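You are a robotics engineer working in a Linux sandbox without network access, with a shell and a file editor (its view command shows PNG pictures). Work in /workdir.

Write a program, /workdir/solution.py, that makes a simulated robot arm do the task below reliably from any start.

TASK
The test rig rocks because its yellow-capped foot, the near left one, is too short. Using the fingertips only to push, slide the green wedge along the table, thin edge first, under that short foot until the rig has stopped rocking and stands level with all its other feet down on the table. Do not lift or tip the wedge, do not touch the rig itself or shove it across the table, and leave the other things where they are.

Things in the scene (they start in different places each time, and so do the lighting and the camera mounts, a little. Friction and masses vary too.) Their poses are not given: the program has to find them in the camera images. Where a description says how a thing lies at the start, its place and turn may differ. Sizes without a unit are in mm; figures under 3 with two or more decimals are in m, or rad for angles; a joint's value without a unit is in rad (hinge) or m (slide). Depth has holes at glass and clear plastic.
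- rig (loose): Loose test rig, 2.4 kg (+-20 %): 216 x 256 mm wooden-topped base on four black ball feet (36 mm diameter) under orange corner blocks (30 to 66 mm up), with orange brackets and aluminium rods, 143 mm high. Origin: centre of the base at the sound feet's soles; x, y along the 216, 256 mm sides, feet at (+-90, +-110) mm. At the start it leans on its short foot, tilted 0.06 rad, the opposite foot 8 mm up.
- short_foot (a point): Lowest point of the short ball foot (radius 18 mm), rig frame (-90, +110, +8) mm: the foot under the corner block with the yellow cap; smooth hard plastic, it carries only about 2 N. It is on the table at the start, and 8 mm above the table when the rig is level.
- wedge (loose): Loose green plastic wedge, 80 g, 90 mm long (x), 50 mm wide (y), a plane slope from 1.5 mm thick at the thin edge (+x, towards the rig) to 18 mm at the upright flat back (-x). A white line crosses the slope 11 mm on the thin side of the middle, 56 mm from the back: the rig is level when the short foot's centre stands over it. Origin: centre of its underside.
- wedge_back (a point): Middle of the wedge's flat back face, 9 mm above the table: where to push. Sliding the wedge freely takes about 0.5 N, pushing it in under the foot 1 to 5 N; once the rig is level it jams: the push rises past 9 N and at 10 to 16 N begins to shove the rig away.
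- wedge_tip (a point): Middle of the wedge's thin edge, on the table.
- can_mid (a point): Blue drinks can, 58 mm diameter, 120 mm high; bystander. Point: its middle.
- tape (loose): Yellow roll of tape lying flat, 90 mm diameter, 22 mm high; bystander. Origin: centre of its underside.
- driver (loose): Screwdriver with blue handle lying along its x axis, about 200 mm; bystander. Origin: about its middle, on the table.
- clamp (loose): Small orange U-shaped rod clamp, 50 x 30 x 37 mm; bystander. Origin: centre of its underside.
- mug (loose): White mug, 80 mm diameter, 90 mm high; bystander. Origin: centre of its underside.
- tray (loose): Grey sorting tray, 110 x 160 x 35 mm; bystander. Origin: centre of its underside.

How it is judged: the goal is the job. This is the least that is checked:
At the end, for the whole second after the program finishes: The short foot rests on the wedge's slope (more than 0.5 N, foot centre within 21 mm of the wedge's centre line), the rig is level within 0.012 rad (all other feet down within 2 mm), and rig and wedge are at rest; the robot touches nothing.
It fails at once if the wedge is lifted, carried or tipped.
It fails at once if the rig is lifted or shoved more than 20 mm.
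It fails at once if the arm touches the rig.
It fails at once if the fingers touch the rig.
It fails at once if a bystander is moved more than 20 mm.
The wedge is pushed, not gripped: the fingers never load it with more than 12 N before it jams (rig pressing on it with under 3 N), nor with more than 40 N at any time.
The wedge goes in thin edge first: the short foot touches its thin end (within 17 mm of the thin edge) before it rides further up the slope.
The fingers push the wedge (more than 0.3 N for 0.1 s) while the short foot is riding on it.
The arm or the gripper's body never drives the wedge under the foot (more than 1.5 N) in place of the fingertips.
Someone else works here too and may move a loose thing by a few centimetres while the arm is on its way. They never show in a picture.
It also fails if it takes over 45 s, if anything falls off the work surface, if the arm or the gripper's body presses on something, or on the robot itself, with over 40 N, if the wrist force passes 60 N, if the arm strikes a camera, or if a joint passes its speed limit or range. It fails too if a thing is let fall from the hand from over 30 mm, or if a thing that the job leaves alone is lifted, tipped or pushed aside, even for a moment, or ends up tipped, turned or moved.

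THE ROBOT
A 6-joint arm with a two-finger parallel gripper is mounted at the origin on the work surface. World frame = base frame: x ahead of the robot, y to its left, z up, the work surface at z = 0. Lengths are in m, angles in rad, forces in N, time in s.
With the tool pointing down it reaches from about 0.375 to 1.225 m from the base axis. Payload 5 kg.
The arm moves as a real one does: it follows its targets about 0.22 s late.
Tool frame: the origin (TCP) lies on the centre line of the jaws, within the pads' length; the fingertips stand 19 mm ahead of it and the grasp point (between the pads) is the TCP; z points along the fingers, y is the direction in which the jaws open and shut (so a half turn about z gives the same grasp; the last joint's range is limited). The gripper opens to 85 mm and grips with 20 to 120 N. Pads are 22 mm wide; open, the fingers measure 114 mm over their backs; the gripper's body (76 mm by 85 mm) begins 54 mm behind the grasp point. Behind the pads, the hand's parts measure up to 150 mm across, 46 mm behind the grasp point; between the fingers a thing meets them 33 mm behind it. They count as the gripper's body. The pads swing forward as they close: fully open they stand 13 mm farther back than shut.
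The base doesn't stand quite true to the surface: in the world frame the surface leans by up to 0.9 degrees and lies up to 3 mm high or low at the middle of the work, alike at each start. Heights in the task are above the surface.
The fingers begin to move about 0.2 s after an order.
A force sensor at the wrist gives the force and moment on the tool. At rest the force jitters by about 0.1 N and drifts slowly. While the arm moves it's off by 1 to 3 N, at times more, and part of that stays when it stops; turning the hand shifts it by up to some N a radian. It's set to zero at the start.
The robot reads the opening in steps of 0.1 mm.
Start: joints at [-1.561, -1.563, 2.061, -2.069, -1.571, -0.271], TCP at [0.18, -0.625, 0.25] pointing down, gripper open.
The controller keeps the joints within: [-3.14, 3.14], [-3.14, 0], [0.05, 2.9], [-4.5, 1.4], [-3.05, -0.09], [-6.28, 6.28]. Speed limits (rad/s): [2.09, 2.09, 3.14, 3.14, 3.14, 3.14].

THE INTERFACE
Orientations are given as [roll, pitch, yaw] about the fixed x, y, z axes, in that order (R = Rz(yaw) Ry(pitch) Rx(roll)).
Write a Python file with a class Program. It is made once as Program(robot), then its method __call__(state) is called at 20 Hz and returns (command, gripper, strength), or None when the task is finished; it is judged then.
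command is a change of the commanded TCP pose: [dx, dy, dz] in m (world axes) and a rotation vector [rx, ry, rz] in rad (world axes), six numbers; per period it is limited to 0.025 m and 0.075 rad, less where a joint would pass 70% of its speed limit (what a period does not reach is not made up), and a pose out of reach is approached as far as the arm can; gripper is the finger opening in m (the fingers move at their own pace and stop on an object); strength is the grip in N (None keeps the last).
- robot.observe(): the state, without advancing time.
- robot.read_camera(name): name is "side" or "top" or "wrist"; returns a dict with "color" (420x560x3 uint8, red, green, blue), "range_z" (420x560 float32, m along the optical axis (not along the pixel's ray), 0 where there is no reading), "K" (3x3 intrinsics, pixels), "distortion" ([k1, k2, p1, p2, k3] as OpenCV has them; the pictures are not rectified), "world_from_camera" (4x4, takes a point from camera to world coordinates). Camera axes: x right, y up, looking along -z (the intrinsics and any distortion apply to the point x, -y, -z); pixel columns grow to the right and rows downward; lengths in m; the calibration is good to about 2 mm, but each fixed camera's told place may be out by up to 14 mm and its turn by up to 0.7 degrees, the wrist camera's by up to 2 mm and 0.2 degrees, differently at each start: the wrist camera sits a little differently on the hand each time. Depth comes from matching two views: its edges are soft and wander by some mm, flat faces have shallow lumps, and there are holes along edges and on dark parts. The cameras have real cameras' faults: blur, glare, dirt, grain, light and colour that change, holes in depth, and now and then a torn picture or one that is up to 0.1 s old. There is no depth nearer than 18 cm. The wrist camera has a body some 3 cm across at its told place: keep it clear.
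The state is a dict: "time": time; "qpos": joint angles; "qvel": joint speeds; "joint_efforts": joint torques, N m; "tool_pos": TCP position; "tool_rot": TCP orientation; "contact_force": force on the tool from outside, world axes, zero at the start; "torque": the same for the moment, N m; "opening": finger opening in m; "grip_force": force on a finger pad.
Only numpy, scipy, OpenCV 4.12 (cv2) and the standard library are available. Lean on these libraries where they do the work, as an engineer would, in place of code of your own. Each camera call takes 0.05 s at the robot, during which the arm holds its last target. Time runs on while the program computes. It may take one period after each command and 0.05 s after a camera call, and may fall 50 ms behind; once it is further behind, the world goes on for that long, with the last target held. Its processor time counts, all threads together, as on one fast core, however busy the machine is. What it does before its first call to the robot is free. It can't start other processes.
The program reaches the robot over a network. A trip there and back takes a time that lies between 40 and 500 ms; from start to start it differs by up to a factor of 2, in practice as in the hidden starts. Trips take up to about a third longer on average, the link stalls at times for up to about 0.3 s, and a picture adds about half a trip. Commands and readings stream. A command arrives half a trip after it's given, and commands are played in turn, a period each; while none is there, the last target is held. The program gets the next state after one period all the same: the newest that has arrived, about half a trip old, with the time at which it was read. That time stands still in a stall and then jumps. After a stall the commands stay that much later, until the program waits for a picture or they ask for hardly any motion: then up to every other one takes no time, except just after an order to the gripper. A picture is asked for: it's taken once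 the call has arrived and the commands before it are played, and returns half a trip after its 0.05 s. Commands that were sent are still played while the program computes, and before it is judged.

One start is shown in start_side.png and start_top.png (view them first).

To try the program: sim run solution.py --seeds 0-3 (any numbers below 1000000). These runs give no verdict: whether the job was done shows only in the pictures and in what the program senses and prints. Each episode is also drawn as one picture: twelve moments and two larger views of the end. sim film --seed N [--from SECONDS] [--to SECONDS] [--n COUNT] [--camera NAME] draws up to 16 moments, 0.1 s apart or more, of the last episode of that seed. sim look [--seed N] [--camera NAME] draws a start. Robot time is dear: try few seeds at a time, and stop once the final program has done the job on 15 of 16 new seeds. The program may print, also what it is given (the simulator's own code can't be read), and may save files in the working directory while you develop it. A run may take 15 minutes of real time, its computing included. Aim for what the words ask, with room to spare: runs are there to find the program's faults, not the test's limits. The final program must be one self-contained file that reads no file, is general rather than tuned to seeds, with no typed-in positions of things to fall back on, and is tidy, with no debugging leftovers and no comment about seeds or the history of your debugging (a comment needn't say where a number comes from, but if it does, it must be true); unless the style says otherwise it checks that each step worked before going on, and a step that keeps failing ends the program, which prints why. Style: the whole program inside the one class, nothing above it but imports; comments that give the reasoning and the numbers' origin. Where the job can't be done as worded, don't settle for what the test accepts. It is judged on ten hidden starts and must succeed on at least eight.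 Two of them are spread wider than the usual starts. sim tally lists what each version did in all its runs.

View /workdir/start_side.png

View /workdir/start_top.png

```bash
cd /workdir; ls -la; sim --help; sim run --help; sim look --help; sim film --help; nproc; python3 -c "import cv2, scipy, numpy; print(cv2.__version__, scipy.__version__, numpy.__version__)"; python3 -c "import matplotlib"
```

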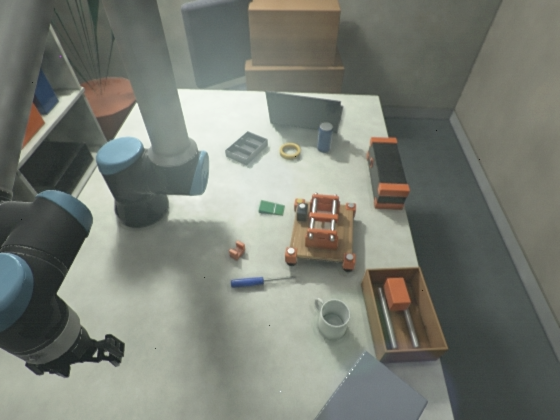

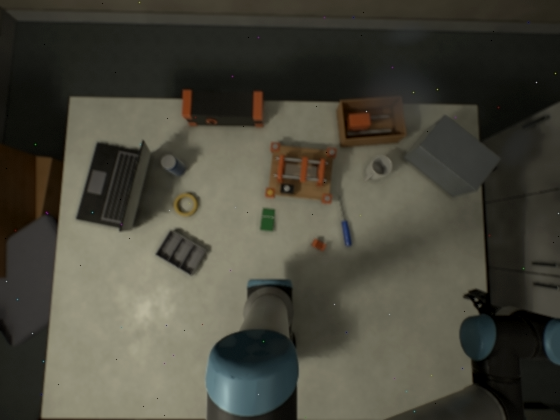

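```text
total 496
drwxr-xr-x  3 agent agent   4096 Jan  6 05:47 .
drwxr-xr-x 23 root  root    4096 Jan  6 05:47 ..
drwxr-xr-x  2 agent agent   4096 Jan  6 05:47 pics
-rw-r--r--  1 agent agent 272207 Jan  1  1970 start_side.png
-rw-r--r--  1 agent agent 219010 Jan  1  1970 start_top.png
usage: sim [-h] {run,look,film,tally} ...

positional arguments:
  {run,look,film,tally}

options:
  -h, --help            show this help message and exit
usage: sim run [-h] [--seeds SEEDS] [--film] program

positional arguments:
  program

options:
  -h, --help     show this help message and exit
  --seeds SEEDS
  --film
usage: sim look [-h] [--seed SEED] [--camera CAMERA]

options:
  -h, --help       show this help message and exit
  --seed SEED
  --camera CAMERA
usage: sim film [-h] [--seed SEED] [--from START] [--to STOP] [--n N]
                [--camera CAMERA]

options:
  -h, --help       show this help message and exit
  --seed SEED
  --from START
  --to STOP
  --n N
  --camera CAMERA
4
4.12.0 1.16.1 2.3.5
Traceback (most recent call last):
  File "<string>", line 1, in <module>
    import matplotlib
ModuleNotFoundError: No module named 'matplotlib'
```

```bash
cd /workdir; for s in 1 2 3 4 5 6; do sim look --seed $s --camera top; done; sim look --seed 1 --camera wrist; ls pics; sim tally
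```

```text
picture: /workdir/pics/look_1.png
picture: /workdir/pics/look_2.png
picture: /workdir/pics/look_3.png
picture: /workdir/pics/look_4.png
picture: /workdir/pics/look_5.png
picture: /workdir/pics/look_6.png
picture: /workdir/pics/look_7.png
look_1.png
look_2.png
look_3.png
look_4.png
look_5.png
look_6.png
look_7.png
no runs yet
```

```bash
cd /workdir; python3 -c "
import cv2,numpy as np
ims=[cv2.imread(f'pics/look_{i}.png') for i in range(1,8)]
print([i.shape for i in ims])
cv2.imwrite('m.png',np.vstack([np.hstack(ims[:3]),np.hstack(ims[3:6])]))"
```

View /workdir/m.png

View /workdir/pics/look_7.png

```text
[(420, 560, 3), (420, 560, 3), (420, 560, 3), (420, 560, 3), (420, 560, 3), (420, 560, 3), (420, 560, 3)]
```

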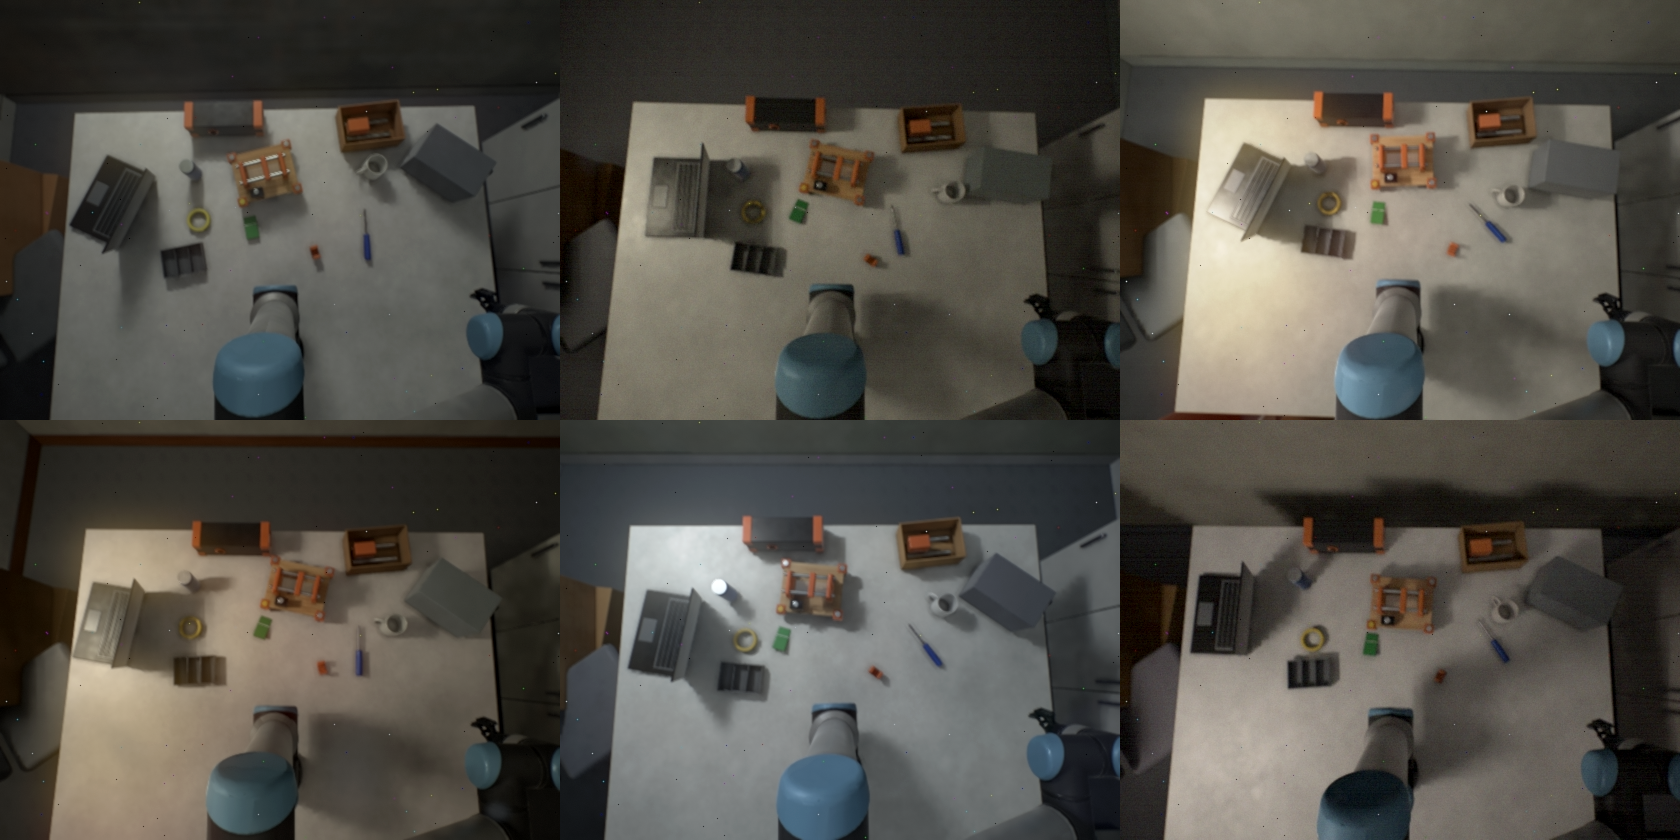

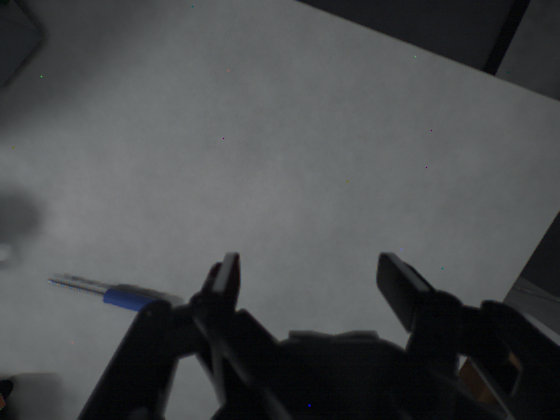

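```bash
cd /workdir; mkdir -p d; cat > probe.py <<'E'
import numpy as np, pickle
from scipy.spatial.transform import Rotation as R
class Program:
    def __init__(s,robot):
        s.r=robot; s.g=s.run(); s.log=[]
    def __call__(s,st):
        s.st=st
        return next(s.g,None)
    def run(s):
        st=s.st
        print({k:np.round(v,3) for k,v in st.items()})
        Rt=R.from_euler('xyz',st['tool_rot'])
        for n in ['top','side','wrist']:
            c=s.r.read_camera(n); s.log.append((n,c,s.r.observe()))
            print(n,c['K'].round(1),c['distortion'],c['world_from_camera'].round(3),s.r.observe()['time'])
        T=c['world_from_camera']
        print('cam in tool',Rt.inv().apply(T[:3,3]-st['tool_pos']),(Rt.as_matrix().T@T[:3,:3]).round(3), Rt.as_matrix().round(3))
        pickle.dump(s.log,open('d/p0.pk','wb'))
        yield np.zeros(6),0.085,None
E
sim run probe.py --seeds 1
```

```text
seed 1: ran (2.14 s)
  peaks (forces smoothed over 0.04 s; joint_speed as a share of its limit): {'wrist_N': 0.03, 'joint_speed': 0.0}
  printed:
    {'time': np.float64(0.0), 'qpos': array([-1.561, -1.563,  2.061, -2.069, -1.571, -0.271]), 'qvel': array([ 0.   ,  0.   , -0.002, -0.   ,  0.003,  0.002]), 'joint_efforts': array([-2.5600e-01, -4.1749e+01, -4.1584e+01, -4.1400e+00,  1.0000e-02,
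            1.6000e-02]), 'tool_pos': array([ 0.18 , -0.625,  0.25 ]), 'tool_rot': array([ 3.142, -0.   , -1.29 ]), 'contact_force': array([0., 0., 0.]), 'torque': array([0.012, 0.008, 0.005]), 'grip_force': np.float64(0.0), 'opening': np.float64(0.085)}
    top [[304.6   0.  287.3]
     [  0.  304.6 210.5]
     [  0.    0.    1. ]] [0. 0. 0. 0. 0.] [[-0.02   0.99  -0.138  0.357]
     [-1.    -0.022 -0.01  -0.039]
     [-0.013  0.137  0.99   1.218]
     [ 0.     0.     0.     1.   ]] 0.175
    side [[341.5   0.  284.7]
     [  0.  341.  210.2]
     [  0.    0.    1. ]] [-0.05142  0.05872 -0.00047  0.00085 -0.01933] [[ 1.     0.008  0.019  0.55 ]
     [ 0.006  0.761 -0.649 -0.783]
     [-0.019  0.649  0.76   0.933]
     [ 0.     0.     0.     1.   ]] 0.4083
    wrist [[235.4   0.  274.2]
     [  0.  252.3 207.4]
     [  0.    0.    1. ]] [0. 0. 0. 0. 0.] [[-0.961  0.264  0.081  0.222]
     [-0.276 -0.919 -0.281 -0.691]
     [ 0.    -0.293  0.956  0.374]
     [ 0.     0.     0.     1.   ]] 0.6583
    cam in tool [ 0.07520856 -0.02235143 -0.12387598] [[-0.001  0.956  0.293]
     [ 1.     0.001  0.   ]
     [-0.     0.293 -0.956]] [[ 0.277 -0.961  0.   ]
     [-0.961 -0.277 -0.   ]
     [ 0.     0.    -1.   ]]
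seed 1 drawn, picture: /workdir/pics/film_1_1.png
1 run
```

```bash
cd /workdir; cat > probe.py <<'E'
import numpy as np, pickle, cv2, os, glob
from scipy.spatial.transform import Rotation as R
class Program:
    def __init__(s,robot):
        s.r=robot; s.g=s.run(); s.log=[]; s.tr=[]; s.op=0.025
    def __call__(s,st):
        s.st=st
        c=next(s.g,None)
        if c is None: return None
        s.tr.append(np.r_[st['time'],st['tool_pos'],s.p,st['contact_force']])
        return c,s.op,None
    def cam(s,n):
        c=s.r.read_camera(n); s.log.append((n,c,s.r.observe())); return c
    def move(s,p,Q,v=0.3):
        p0,Q0=s.p,s.Q
        rv=(Q*Q0.inv()).as_rotvec()
        n=int(max(np.linalg.norm(p-p0)/v,np.linalg.norm(rv)/0.8,0.4)*1.5*20)+1
        for i in range(1,n+1):
            u=i/n;u=u*u*(3-2*u)
            pn=p0+(p-p0)*u;Qn=R.from_rotvec(rv*u)*Q0
            c=np.r_[pn-s.p,(Qn*s.Q.inv()).as_rotvec()];s.p,s.Q=pn,Qn
            yield c
        for i in range(18): yield np.zeros(6)
        print(s.st['time'],(s.st['tool_pos']-s.p)*1000,(R.from_euler('xyz',s.st['tool_rot'])*s.Q.inv()).as_rotvec(),s.st['contact_force'],s.st['qpos'])
    def run(s):
        st=s.st
        s.p=np.array(st['tool_pos']);s.Q=R.from_euler('xyz',st['tool_rot'])
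        c=s.cam('top'); s.cam('side')
        im=cv2.GaussianBlur(c['color'],(3,3),0).astype(float)+4
        g=im[...,1]/np.maximum(im[...,0],im[...,2])
        g[im[...,1]<20]=0
        g=cv2.blur(g,(9,9)); v,u=np.unravel_index(g.argmax(),g.shape)
        K=c['K'];T=c['world_from_camera']
        d=T[:3,:3]@np.array([(u-K[0,2])/K[0,0],-(v-K[1,2])/K[1,1],-1]); w=T[:3,3]+d*(0.01-T[2,3])/d[2]
        print('wedge',w,g.max())
        Q=R.from_euler('z',0)*R.from_euler('y',-np.radians(18))*R.from_euler('x',np.pi)
        yield from s.move(np.array([w[0]-0.06,w[1],0.14]),Q)
        s.cam('wrist');s.cam('wrist')
        yield from s.move(np.array([w[0]-0.09,w[1],0.08]),Q)
        s.cam('wrist')
        yield from s.move(np.array([w[0]-0.10,w[1],0.04]),Q)
        s.cam('wrist')
        pickle.dump((s.log,np.array(s.tr)),open('d/q%d.pk'%len(glob.glob('d/q*')),'wb'))
E
sim run probe.py --seeds 2; sim run probe.py --seeds 3;  sim run probe.py --seeds 6
python3 -c "
import cv2,numpy as np,pickle
rows=[]
for i in range(3):
    L,tr=pickle.load(open(f'd/q{i}.pk','rb'))
    rows.append(np.hstack([L[k][1]['color'][...,::-1] for k in (2,4,5)]))
cv2.imwrite('m.png',np.vstack(rows))"
```

View /workdir/m.png

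```text
seed 2: ran (10.72 s)
  peaks (forces smoothed over 0.04 s; joint_speed as a share of its limit): {'wrist_N': 0.75, 'joint_speed': 0.38}
  printed:
    wedge [0.52324701 0.15437654 0.01      ] 2.035844679157794
    5.5 [-0.02724344 -0.02452258  0.00704578] [-7.93085448e-06 -7.26728587e-06 -3.02252985e-05] [-0.68369173  1.6650998   0.21519811] [-0.05234367 -1.78609385  2.6104814  -2.70894867 -1.55464443 -0.0497597 ]
    7.4417 [-0.01033029 -0.00721424  0.01760527] [ 2.58058288e-05 -9.84946880e-06  1.86294041e-05] [-0.73518846  1.78449863  0.545996  ] [-0.05693684 -1.68178042  2.7118958  -2.91460285 -1.55317968 -0.05416534]
    9.1833 [-0.0220543  -0.01780293  0.0119928 ] [ 2.88187414e-05 -1.38919053e-05 -1.32355232e-05] [-0.41545114  1.75701115  0.29126897] [-0.05868975 -1.55210212  2.75708653 -3.08944648 -1.55264556 -0.05580166]
seed 2 drawn, picture: /workdir/pics/film_2_2.png
1 run
seed 3: ran (10.29 s)
  peaks (forces smoothed over 0.04 s; joint_speed as a share of its limit): {'wrist_N': 0.74, 'joint_speed': 0.36}
  printed:
    wedge [0.49099748 0.09303984 0.01      ] 1.5009536898274525
    5.075 [-0.01906038 -0.00174166  0.00033747] [-1.15786361e-05  1.69820586e-05 -3.54050186e-05] [-1.60875636 -0.12403708 -0.37875536] [-0.24342803 -1.92553052  2.68760306 -2.63832765 -1.49626988 -0.23191755]
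    6.9833 [ 0.01261597 -0.01025848  0.01901524] [-1.43575441e-05 -4.91316177e-06 -4.92464824e-05] [-1.61133799  0.41419208 -0.17559791] [-0.26894872 -1.8246144   2.79932198 -2.84907408 -1.48861905 -0.25632487]
    8.7583 [-0.0236677   0.00158099  0.00608979] [-4.23039281e-05  1.95698748e-05  9.86235400e-06] [-1.56596519  0.14130115 -0.38858484] [-0.27874624 -1.66743463  2.85332739 -3.05945382 -1.48570838 -0.26577503]
seed 3 drawn, picture: /workdir/pics/film_3_3.png
1 run
seed 6: ran (10.29 s)
  peaks (forces smoothed over 0.04 s; joint_speed as a share of its limit): {'wrist_N': 0.97, 'joint_speed': 0.37}
  printed:
    wedge [0.46556712 0.09456991 0.01      ] 1.9494770551983027
    5.0583 [ 0.00897046 -0.01659128 -0.01513711] [2.94623972e-05 4.51853442e-05 3.00985671e-05] [-4.06941758 -1.21460765 -0.77850196] [-0.25961834 -2.00520448  2.72246978 -2.59228756 -1.49135949 -0.24746007]
    7.0083 [0.02914756 0.0022118  0.00280863] [3.92977155e-05 1.00642907e-05 1.44812557e-05] [-4.21301084 -1.11968551 -0.76655917] [-0.28970961 -1.91057865  2.83826584 -2.80032586 -1.48236564 -0.27626098]
    8.7417 [ 0.03477803 -0.01885595  0.0033214 ] [-6.63263410e-06  5.23748961e-06  1.66383747e-05] [-4.04278445 -0.92418381 -0.68407039] [-0.30154155 -1.73785449  2.89714139 -3.03092069 -1.47889386 -0.28762059]
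seed 6 drawn, picture: /workdir/pics/film_4_6.png
1 run
```

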